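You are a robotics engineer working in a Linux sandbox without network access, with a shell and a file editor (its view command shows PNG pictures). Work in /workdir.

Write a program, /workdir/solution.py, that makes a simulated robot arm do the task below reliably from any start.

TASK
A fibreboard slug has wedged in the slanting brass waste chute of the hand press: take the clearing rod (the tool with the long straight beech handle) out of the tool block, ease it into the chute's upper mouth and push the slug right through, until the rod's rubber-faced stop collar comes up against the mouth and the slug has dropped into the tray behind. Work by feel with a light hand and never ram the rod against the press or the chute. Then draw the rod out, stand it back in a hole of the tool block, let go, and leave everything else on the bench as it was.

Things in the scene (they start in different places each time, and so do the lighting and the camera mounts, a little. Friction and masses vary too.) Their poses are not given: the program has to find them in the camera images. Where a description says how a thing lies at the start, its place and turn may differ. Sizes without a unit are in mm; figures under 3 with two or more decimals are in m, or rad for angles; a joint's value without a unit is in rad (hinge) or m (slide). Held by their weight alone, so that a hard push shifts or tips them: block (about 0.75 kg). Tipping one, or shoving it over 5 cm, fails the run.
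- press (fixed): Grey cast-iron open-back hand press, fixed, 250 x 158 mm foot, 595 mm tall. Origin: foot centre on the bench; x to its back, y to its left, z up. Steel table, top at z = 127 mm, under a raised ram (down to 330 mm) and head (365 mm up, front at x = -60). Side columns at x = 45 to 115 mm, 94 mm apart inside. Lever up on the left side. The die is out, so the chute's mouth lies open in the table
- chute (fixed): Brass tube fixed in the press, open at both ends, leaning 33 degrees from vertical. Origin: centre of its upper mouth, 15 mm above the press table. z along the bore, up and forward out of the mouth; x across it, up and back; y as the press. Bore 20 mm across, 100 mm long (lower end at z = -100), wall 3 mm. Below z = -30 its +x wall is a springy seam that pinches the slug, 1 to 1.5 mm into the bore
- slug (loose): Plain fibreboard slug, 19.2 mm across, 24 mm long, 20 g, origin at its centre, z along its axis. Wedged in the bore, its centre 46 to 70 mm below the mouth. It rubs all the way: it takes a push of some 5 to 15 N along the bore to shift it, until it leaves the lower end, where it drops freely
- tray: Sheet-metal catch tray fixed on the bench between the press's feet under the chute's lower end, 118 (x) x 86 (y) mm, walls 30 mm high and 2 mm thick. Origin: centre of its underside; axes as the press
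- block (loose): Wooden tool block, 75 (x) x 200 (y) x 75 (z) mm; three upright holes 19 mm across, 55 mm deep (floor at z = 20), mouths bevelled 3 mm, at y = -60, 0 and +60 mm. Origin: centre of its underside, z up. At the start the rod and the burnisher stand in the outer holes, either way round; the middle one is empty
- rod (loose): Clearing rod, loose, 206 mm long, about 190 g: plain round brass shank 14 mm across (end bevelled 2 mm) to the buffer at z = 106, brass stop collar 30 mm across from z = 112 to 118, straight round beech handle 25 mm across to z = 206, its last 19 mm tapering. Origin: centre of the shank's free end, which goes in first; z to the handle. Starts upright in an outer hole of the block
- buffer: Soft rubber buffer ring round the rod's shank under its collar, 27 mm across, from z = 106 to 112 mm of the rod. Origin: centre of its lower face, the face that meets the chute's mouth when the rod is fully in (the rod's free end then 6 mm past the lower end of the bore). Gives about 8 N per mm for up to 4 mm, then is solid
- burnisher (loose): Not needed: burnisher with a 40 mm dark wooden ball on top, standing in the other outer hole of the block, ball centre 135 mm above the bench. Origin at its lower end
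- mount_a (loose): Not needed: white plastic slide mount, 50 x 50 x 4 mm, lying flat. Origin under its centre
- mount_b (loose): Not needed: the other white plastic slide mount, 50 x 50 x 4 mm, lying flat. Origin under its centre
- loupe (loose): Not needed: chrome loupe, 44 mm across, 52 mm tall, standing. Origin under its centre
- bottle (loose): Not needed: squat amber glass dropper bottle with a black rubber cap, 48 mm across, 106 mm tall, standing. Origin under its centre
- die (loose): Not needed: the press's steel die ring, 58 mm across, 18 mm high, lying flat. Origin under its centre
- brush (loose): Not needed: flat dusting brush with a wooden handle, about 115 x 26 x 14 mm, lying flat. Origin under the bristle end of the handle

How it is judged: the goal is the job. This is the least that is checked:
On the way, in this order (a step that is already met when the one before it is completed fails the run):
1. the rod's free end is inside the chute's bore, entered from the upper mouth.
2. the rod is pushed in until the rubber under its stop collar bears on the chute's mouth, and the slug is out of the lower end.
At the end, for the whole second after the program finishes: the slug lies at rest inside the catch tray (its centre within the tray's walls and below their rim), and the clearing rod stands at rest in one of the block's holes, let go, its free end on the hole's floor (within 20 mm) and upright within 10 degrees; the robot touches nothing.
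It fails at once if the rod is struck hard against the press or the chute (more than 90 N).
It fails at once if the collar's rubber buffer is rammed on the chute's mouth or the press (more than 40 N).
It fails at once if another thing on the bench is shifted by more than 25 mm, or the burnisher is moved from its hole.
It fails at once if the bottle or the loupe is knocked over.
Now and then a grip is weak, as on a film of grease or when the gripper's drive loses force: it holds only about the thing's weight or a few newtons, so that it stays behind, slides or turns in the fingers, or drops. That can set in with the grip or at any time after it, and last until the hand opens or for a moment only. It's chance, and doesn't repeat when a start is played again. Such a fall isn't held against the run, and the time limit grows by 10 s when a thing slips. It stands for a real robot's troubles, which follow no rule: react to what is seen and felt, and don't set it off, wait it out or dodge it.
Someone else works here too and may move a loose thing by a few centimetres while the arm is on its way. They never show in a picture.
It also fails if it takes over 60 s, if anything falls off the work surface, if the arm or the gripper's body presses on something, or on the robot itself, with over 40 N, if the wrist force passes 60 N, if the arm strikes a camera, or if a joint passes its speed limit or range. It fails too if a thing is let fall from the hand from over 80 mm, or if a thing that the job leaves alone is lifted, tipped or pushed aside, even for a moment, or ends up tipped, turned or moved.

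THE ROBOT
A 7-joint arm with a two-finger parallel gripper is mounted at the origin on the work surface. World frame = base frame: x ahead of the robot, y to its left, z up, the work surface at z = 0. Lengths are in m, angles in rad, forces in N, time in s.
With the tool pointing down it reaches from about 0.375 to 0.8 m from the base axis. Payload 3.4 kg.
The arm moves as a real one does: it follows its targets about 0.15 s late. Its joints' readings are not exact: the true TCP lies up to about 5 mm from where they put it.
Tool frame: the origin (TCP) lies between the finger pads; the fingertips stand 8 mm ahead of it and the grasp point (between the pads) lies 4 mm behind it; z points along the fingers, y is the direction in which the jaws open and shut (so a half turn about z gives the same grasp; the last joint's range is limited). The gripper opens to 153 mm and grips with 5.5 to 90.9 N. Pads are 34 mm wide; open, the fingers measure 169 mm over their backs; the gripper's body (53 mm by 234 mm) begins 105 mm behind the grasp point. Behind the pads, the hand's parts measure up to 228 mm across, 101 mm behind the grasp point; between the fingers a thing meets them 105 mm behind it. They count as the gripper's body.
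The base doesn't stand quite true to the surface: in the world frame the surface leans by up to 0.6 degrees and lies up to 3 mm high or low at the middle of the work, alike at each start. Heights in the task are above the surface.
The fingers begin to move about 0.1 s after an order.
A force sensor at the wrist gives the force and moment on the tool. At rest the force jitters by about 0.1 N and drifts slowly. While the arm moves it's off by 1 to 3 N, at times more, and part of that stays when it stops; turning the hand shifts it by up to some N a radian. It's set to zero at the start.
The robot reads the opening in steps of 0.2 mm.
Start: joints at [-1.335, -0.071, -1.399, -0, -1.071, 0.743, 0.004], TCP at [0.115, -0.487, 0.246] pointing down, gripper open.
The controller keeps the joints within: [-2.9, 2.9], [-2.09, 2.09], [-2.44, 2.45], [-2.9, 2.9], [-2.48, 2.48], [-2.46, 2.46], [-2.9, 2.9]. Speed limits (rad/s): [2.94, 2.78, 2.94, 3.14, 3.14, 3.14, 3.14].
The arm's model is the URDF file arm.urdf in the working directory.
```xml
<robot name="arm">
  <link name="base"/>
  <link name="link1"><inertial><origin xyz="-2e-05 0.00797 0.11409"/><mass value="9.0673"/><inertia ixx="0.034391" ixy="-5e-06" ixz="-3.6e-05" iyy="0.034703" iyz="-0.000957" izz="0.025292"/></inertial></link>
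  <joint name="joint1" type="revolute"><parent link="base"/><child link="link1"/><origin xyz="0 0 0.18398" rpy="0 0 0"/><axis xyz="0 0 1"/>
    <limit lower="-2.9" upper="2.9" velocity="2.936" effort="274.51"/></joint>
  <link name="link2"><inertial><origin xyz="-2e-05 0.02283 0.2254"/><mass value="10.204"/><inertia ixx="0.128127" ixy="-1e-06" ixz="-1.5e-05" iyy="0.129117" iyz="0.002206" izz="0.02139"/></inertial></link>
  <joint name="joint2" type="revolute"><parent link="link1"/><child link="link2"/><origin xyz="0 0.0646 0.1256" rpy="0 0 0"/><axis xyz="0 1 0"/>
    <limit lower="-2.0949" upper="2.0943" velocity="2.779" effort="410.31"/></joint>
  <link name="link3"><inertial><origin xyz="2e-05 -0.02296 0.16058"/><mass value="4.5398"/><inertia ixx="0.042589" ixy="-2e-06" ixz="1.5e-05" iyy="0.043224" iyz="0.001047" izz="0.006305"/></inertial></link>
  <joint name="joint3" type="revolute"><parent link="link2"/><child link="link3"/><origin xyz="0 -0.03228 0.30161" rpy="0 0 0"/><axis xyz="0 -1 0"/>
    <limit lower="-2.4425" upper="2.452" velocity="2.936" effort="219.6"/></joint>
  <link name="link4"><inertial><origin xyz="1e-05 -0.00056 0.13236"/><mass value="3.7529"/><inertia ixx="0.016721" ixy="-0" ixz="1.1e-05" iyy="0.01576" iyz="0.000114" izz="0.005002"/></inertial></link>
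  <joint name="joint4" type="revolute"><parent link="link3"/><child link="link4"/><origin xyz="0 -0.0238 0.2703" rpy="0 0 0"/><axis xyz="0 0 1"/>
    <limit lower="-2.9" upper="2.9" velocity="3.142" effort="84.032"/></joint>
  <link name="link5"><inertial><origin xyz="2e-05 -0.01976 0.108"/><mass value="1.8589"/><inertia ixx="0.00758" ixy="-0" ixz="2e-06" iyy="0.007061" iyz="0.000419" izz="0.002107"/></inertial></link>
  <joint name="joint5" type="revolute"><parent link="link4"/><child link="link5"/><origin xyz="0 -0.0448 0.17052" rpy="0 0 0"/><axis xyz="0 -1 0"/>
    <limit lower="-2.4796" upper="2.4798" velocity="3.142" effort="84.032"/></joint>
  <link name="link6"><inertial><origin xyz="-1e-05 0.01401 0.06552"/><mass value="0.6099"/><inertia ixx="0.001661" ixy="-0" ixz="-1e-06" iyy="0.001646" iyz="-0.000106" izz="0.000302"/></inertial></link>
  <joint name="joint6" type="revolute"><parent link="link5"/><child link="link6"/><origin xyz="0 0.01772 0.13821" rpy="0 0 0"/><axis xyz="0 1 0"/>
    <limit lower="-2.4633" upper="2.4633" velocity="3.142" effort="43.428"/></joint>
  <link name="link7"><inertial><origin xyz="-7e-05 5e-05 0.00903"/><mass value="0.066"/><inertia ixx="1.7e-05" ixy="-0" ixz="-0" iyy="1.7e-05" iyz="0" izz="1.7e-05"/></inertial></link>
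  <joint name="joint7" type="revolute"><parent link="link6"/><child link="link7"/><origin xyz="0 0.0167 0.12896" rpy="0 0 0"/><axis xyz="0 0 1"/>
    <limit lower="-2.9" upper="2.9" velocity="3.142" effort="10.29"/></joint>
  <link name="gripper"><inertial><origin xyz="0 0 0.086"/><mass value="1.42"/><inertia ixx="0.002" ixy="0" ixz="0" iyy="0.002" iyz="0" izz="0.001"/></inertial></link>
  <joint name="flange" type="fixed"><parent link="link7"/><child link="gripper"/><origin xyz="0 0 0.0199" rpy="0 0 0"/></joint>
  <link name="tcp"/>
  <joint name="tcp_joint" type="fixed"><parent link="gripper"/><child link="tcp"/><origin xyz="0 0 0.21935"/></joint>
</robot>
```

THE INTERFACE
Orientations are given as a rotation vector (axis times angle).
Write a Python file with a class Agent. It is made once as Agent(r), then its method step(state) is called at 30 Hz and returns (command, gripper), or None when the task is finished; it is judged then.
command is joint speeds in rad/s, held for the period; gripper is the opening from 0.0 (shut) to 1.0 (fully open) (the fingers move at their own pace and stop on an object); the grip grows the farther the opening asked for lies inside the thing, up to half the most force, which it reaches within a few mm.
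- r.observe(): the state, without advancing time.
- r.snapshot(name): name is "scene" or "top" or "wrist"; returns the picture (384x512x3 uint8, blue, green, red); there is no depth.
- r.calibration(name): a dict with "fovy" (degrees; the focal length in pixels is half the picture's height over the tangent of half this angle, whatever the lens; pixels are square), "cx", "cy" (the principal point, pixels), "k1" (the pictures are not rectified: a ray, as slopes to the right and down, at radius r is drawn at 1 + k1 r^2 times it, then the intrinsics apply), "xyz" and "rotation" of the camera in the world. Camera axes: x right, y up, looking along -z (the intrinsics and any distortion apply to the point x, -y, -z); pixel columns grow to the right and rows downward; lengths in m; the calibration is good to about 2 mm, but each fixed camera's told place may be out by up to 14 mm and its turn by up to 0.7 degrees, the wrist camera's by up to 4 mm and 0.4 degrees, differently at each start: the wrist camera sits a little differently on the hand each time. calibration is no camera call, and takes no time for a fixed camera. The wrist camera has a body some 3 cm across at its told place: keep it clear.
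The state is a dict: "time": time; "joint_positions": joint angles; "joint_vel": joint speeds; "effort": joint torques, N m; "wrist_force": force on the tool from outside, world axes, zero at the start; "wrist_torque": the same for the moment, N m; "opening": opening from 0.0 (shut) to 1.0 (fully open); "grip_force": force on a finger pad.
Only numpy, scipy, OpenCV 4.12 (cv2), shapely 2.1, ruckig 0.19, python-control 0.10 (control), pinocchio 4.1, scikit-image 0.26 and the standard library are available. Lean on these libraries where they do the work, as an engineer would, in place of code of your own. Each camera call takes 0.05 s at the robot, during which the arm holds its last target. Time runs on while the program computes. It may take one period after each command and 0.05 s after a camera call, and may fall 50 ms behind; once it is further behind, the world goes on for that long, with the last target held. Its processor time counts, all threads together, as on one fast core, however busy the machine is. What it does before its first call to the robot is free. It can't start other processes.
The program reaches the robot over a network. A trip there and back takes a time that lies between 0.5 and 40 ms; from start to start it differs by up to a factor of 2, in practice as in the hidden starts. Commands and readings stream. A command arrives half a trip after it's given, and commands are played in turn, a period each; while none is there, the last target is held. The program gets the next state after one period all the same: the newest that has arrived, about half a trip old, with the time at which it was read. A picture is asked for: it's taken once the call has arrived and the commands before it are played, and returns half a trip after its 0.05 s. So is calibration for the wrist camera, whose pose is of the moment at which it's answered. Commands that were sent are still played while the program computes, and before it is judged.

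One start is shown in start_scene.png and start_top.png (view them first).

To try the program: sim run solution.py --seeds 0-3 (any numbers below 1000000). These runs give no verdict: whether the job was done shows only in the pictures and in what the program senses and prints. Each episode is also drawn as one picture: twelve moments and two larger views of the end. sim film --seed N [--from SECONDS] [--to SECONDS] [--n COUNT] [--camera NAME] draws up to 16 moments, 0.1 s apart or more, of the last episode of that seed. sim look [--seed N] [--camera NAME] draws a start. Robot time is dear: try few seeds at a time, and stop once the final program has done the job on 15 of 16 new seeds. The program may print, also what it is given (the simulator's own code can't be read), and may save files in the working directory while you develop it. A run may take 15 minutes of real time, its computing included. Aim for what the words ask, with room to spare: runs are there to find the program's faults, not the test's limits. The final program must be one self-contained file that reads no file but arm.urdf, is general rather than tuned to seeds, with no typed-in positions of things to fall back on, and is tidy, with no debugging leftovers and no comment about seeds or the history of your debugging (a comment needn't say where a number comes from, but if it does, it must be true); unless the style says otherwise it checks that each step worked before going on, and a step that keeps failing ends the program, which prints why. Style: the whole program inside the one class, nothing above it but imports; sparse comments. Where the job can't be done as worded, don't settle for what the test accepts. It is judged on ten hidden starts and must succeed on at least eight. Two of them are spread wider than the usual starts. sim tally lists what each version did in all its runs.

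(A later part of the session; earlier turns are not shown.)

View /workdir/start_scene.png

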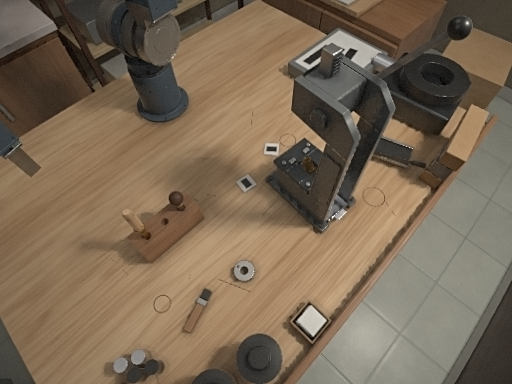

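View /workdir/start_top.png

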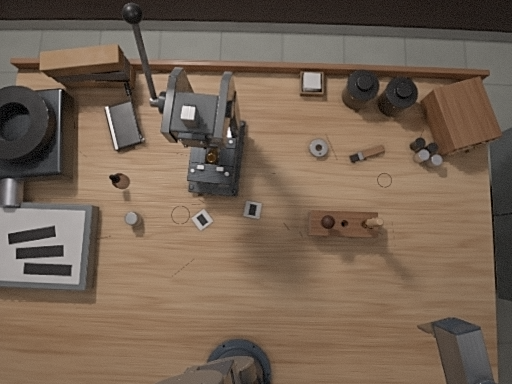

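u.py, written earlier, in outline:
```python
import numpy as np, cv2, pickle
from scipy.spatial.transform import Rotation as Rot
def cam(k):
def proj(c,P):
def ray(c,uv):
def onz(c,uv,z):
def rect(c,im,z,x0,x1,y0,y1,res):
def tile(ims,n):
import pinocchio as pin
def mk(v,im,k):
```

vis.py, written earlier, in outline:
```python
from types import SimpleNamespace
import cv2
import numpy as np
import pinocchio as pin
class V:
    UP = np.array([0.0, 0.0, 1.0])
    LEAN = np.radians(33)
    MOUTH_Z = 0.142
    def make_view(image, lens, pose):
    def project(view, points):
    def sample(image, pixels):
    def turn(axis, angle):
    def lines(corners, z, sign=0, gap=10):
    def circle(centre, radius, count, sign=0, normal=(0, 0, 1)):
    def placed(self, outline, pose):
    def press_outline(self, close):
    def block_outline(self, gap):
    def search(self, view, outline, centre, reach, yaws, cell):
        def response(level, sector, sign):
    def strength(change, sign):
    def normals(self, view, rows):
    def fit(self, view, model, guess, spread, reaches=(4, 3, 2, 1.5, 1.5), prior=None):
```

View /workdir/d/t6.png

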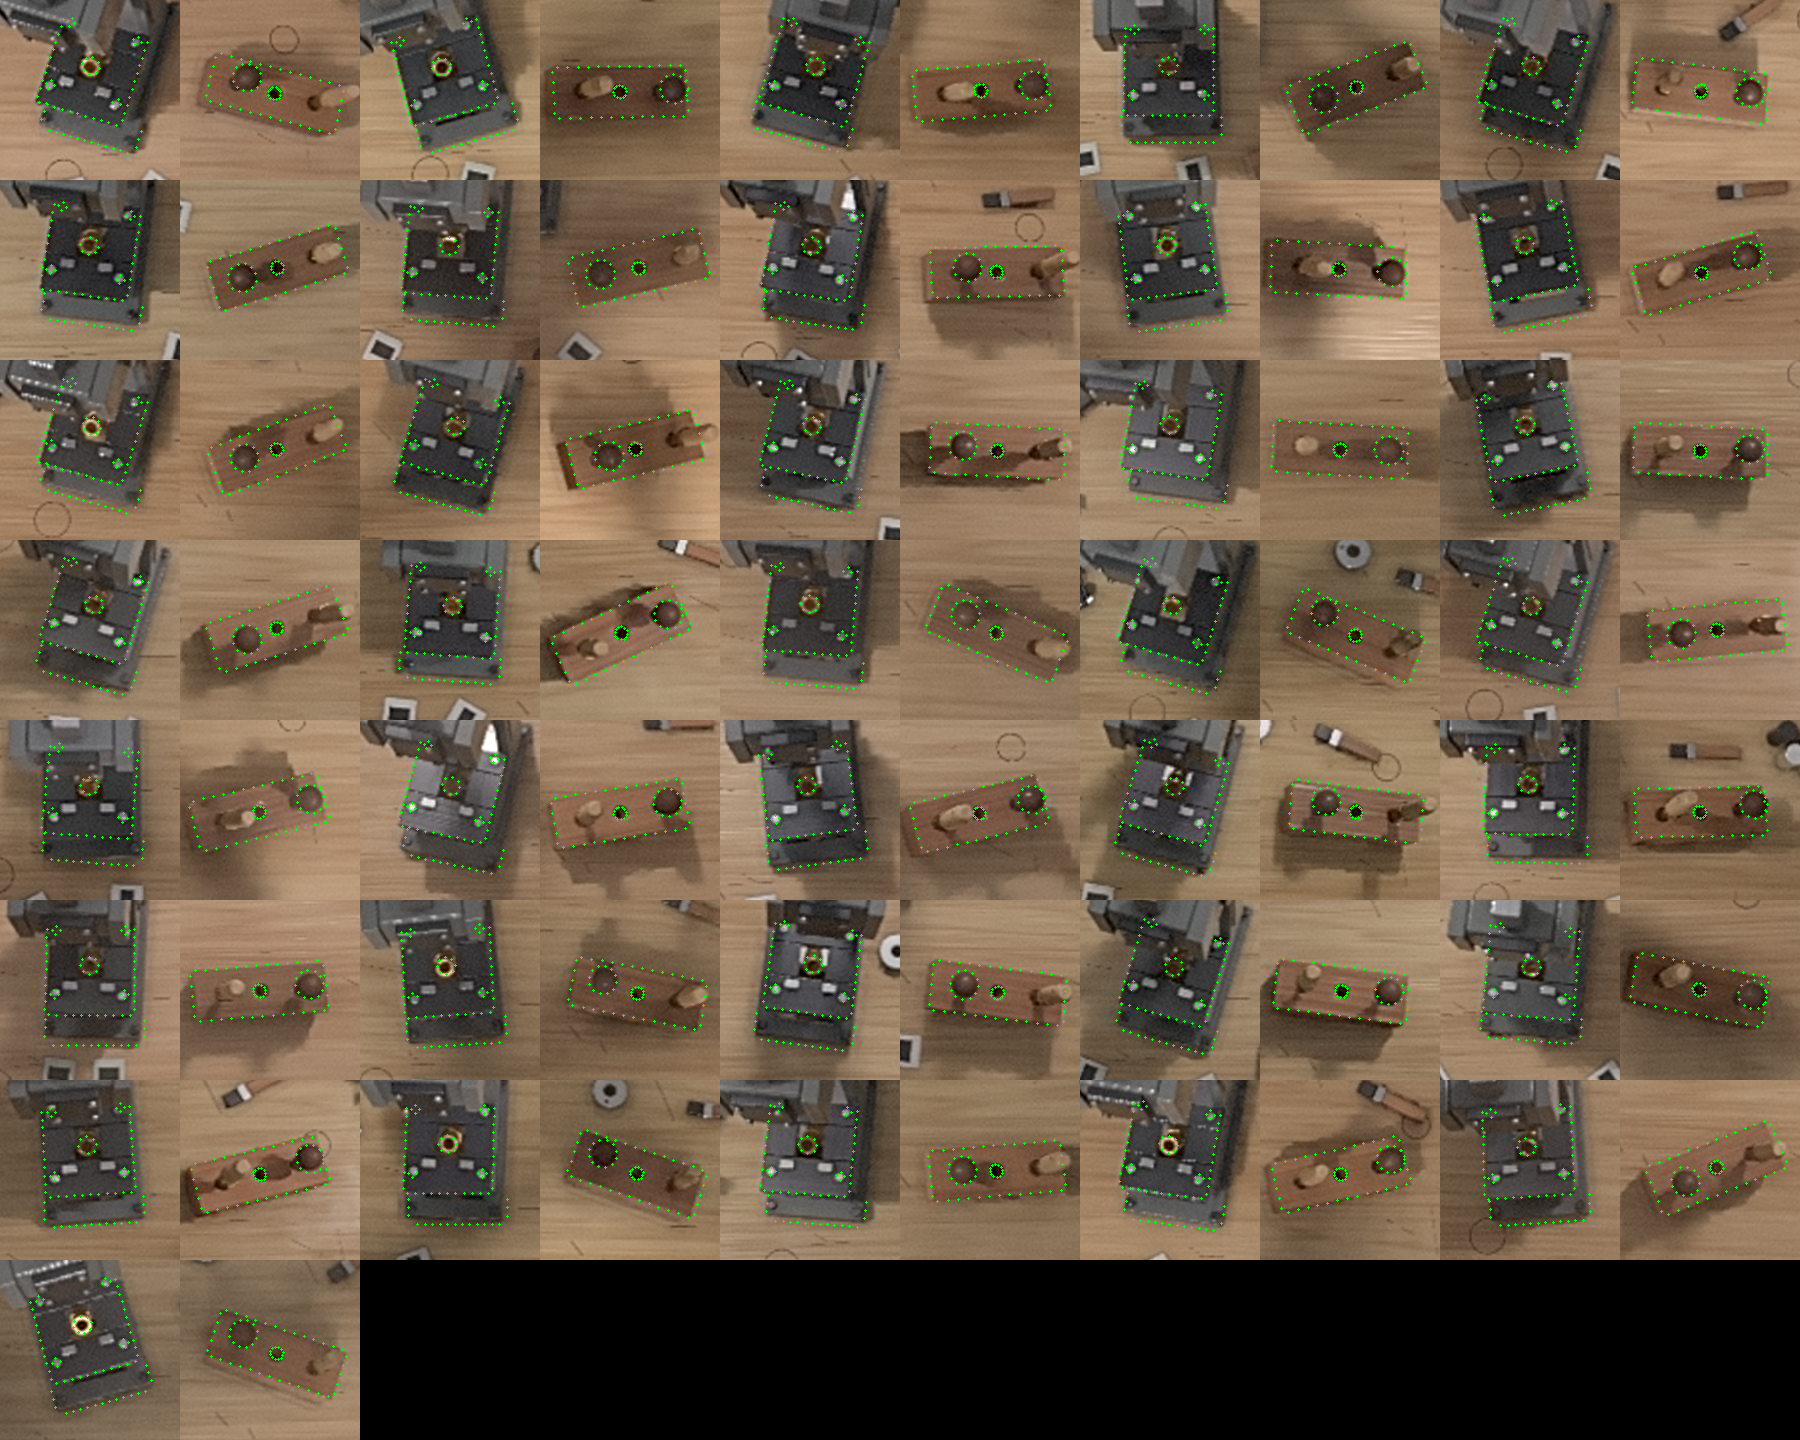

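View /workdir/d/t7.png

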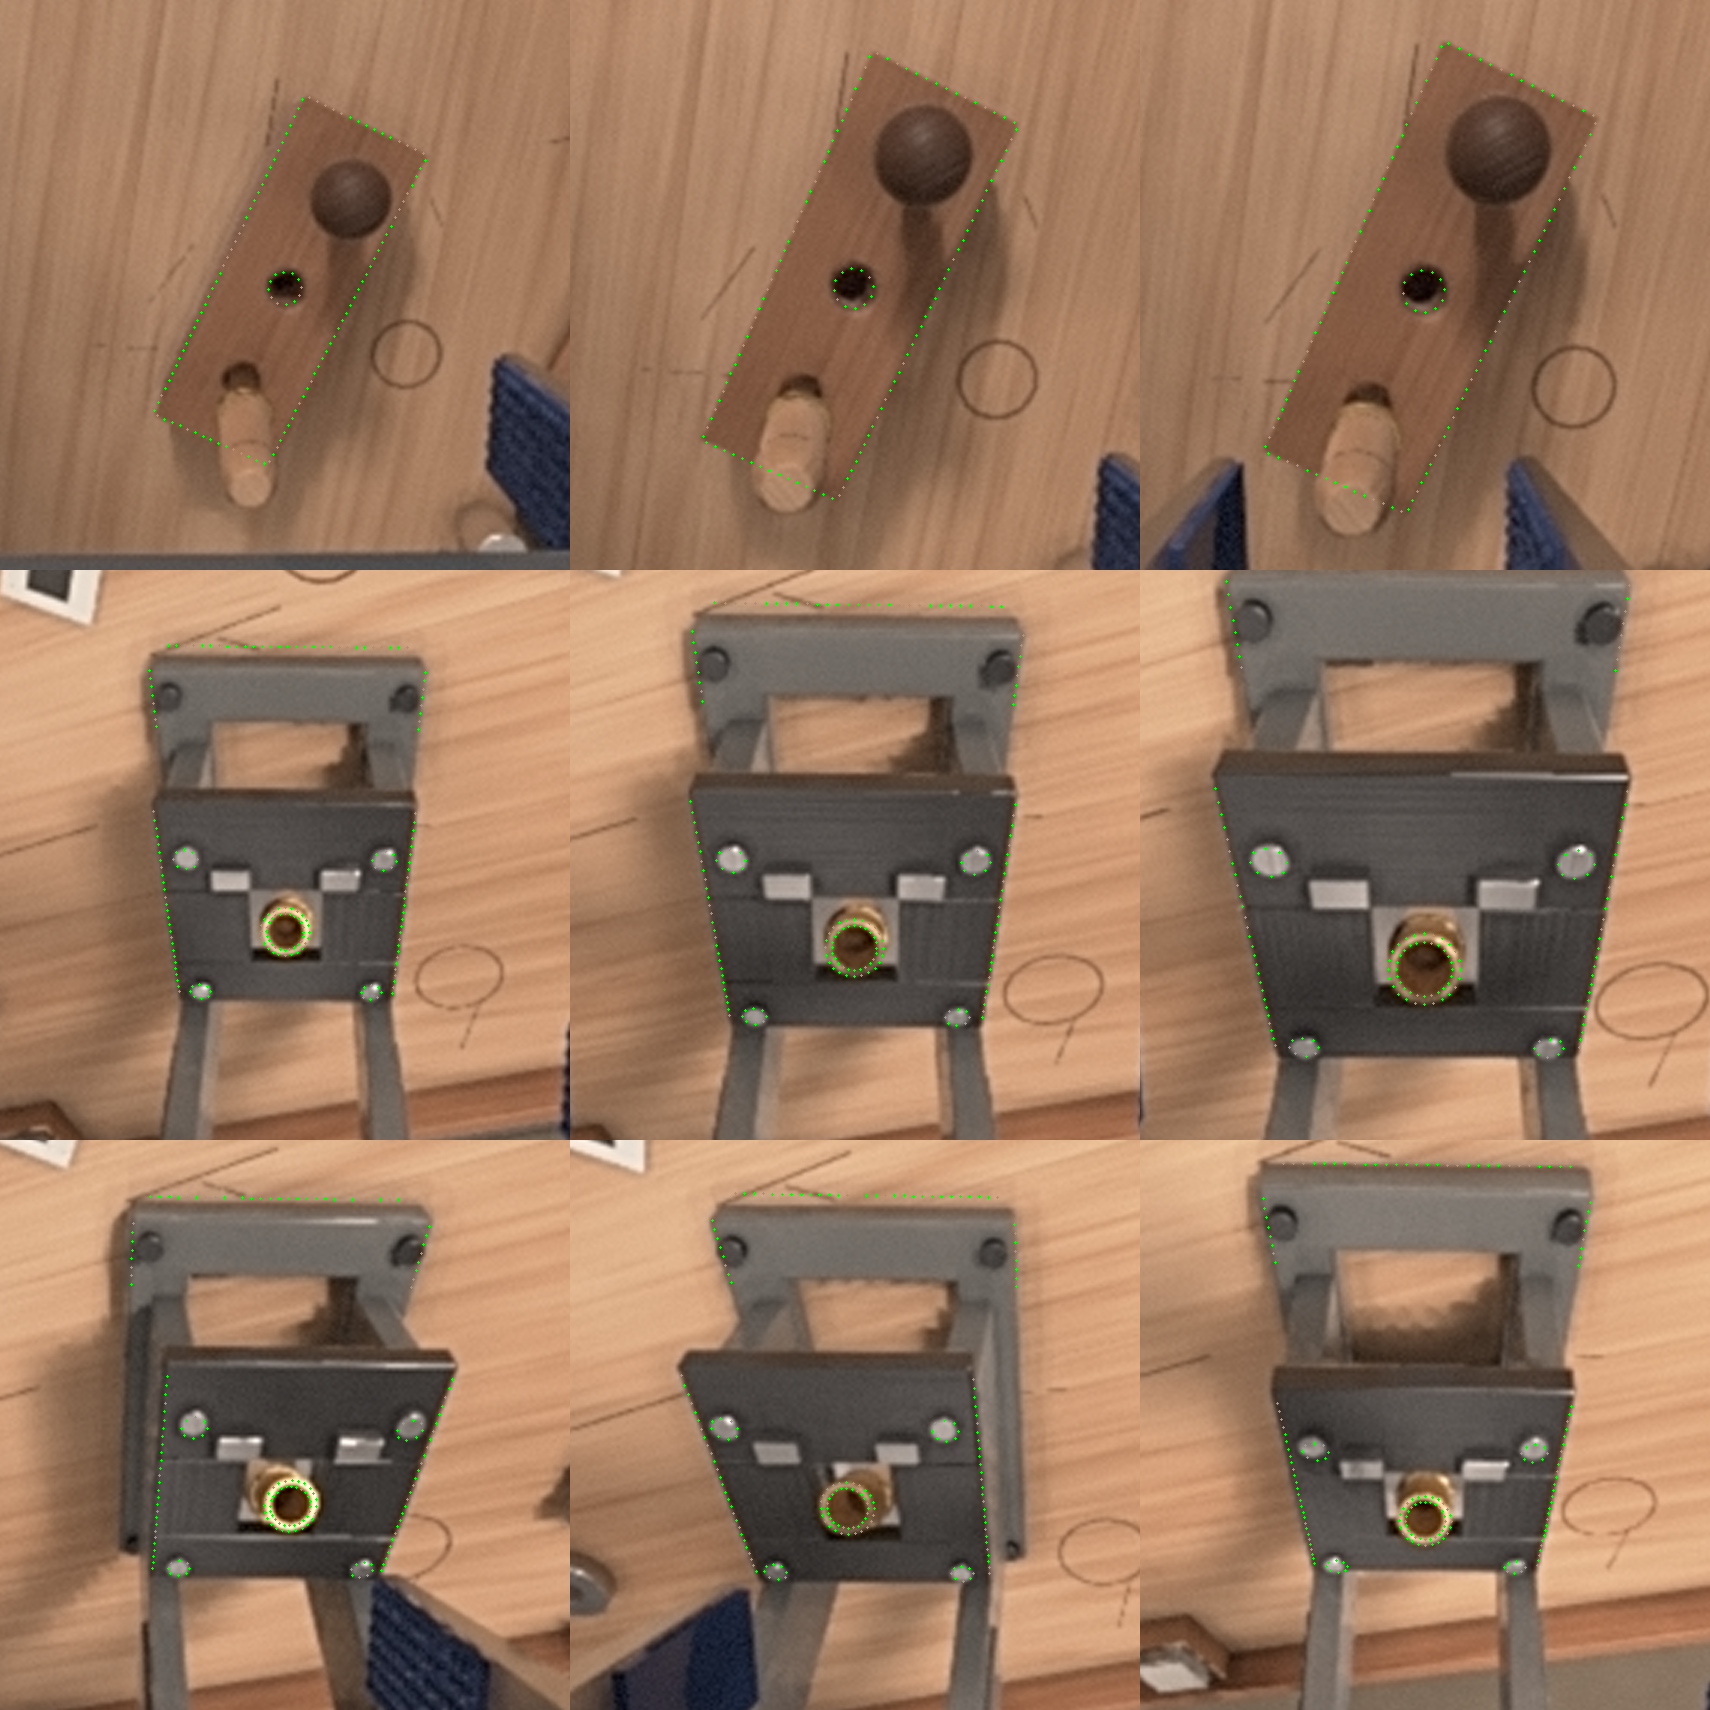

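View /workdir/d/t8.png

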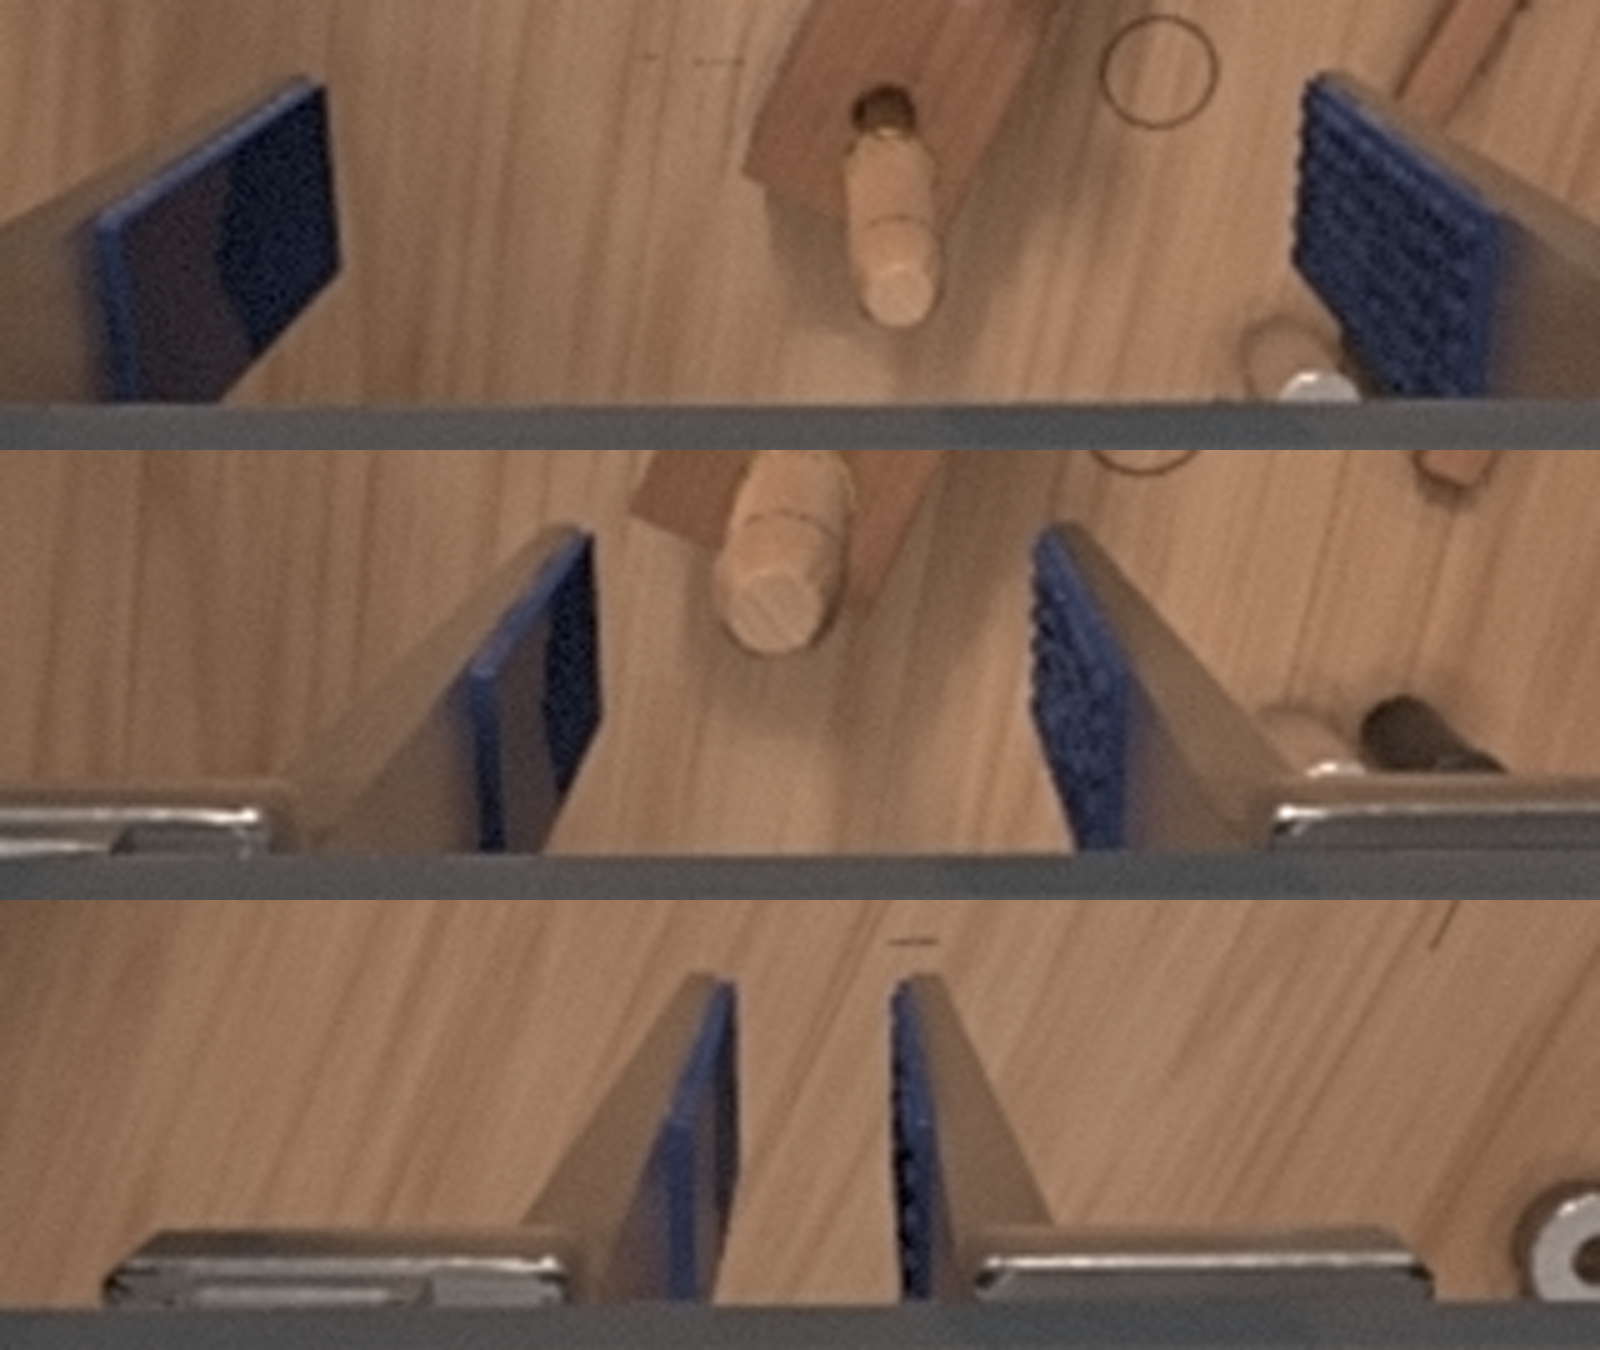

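```bash
cd /workdir; cat > a4.py <<'E'
from u import *
from vis import V
v=V(); S,L=pickle.load(open('d/p1.pkl','rb')); out=[]
m=pin.buildModelFromUrdf('arm.urdf'); d=m.createData()
def fk(q): pin.framesForwardKinematics(m,d,q); return d.oMf[m.getFrameId('tcp')].copy()
def pads(h):
    rows=[]
    for s in (-1,1):
        rows+=[[x,s*h,.008,1,0,0,0] for x in np.linspace(-.013,.014,10)]
        rows+=[[.017,s*h,z,0,0,1,0] for z in np.linspace(-.02,.005,10)]
        rows+=[[-.017,s*(h+.003),z,0,0,1,0] for z in np.linspace(-.03,.003,10)]
    return np.array(rows)
c=cam(S[2][2]); X=fk(S[2][3]['joint_positions']).inverse()*pin.SE3(c['R'],c['p'])
for i in range(2,12):
    w=v.make_view(S[i][1],S[i][2],X); o=pads(S[i][3]['opening']*.0765); f=lambda x:o+np.r_[x,0,0,0,0]
    x,q=v.fit(w,f,[0,0,0],[.004]*3,(7,5,3,2,1.5)); print(x,q)
    if i in(2,4,5): out.append(draw(v,w,f(x),160,5,(240,235))[550:1050])
cv2.imwrite('d/t8.png',np.vstack(out))
X.translation=X.translation-x
o=v.press_outline(True); front=abs(o[:,0]+.125)<1e-6; side=(abs(abs(o[:,1])-.065)<1e-6)&(o[:,2]>.1); bolt=abs(o[:,2]-.133)<1e-6
o[front,0]+=.007
for i in range(6,12):
    w=v.make_view(S[i][1],S[i][2],fk(S[i][3]['joint_positions'])*X)
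    def mod(x):
        p=o.copy(); p[front,0]+=x[4]; p[bolt&(o[:,0]<0),0]+=x[5]; p[bolt&(o[:,0]>0),0]+=x[6]; p[bolt,1]+=np.sign(o[bolt,1])*x[7]; return v.placed(p,x)
    x,f=v.fit(w,mod,[.652,.126,.003,-.291,0,0,0,0],[.01,.01,.004,.1,.01,.01,.01,.01]); print(x,f)
E
python a4.py
```

View /workdir/d/t8.png

```text
[-0.0003 -0.0009 -0.0043] 0.7
[-0.0008 -0.0008 -0.0043] 0.7230807
[ 0.0016 -0.0001 -0.0021] 0.56666666
[ 0.0034 -0.0009 -0.0025] 0.76666665
[-0.0012 -0.0009 -0.0044] 0.6818828
[-0.0011 -0.0008 -0.0044] 0.78333336
[-0.0013 -0.0009 -0.0045] 0.6915129
[ 0.0033 -0.0006 -0.0041] 0.6845627
[ 0.0002 -0.0009 -0.0042] 0.6333333
[-0.0016 -0.001  -0.0035] 0.68328613
[ 0.6548  0.1234  0.0029 -0.2907 -0.0013 -0.0005 -0.0004 -0.0006] 0.92178774
[ 0.6538  0.1241  0.0023 -0.291  -0.0014  0.0002  0.0001 -0.0003] 0.9497207
[ 0.6537  0.1252  0.0028 -0.2898 -0.002  -0.     -0.     -0.0004] 0.93296087
[ 0.6568  0.1248 -0.0013 -0.2909 -0.0015  0.0014  0.0021  0.0003] 0.849162
[ 0.6534  0.1248  0.0045 -0.2941 -0.0008 -0.0007 -0.0004 -0.0008] 0.91061455
[ 0.6548  0.1248  0.004  -0.2945 -0.0012  0.0008  0.0005 -0.0002] 0.92178774
```

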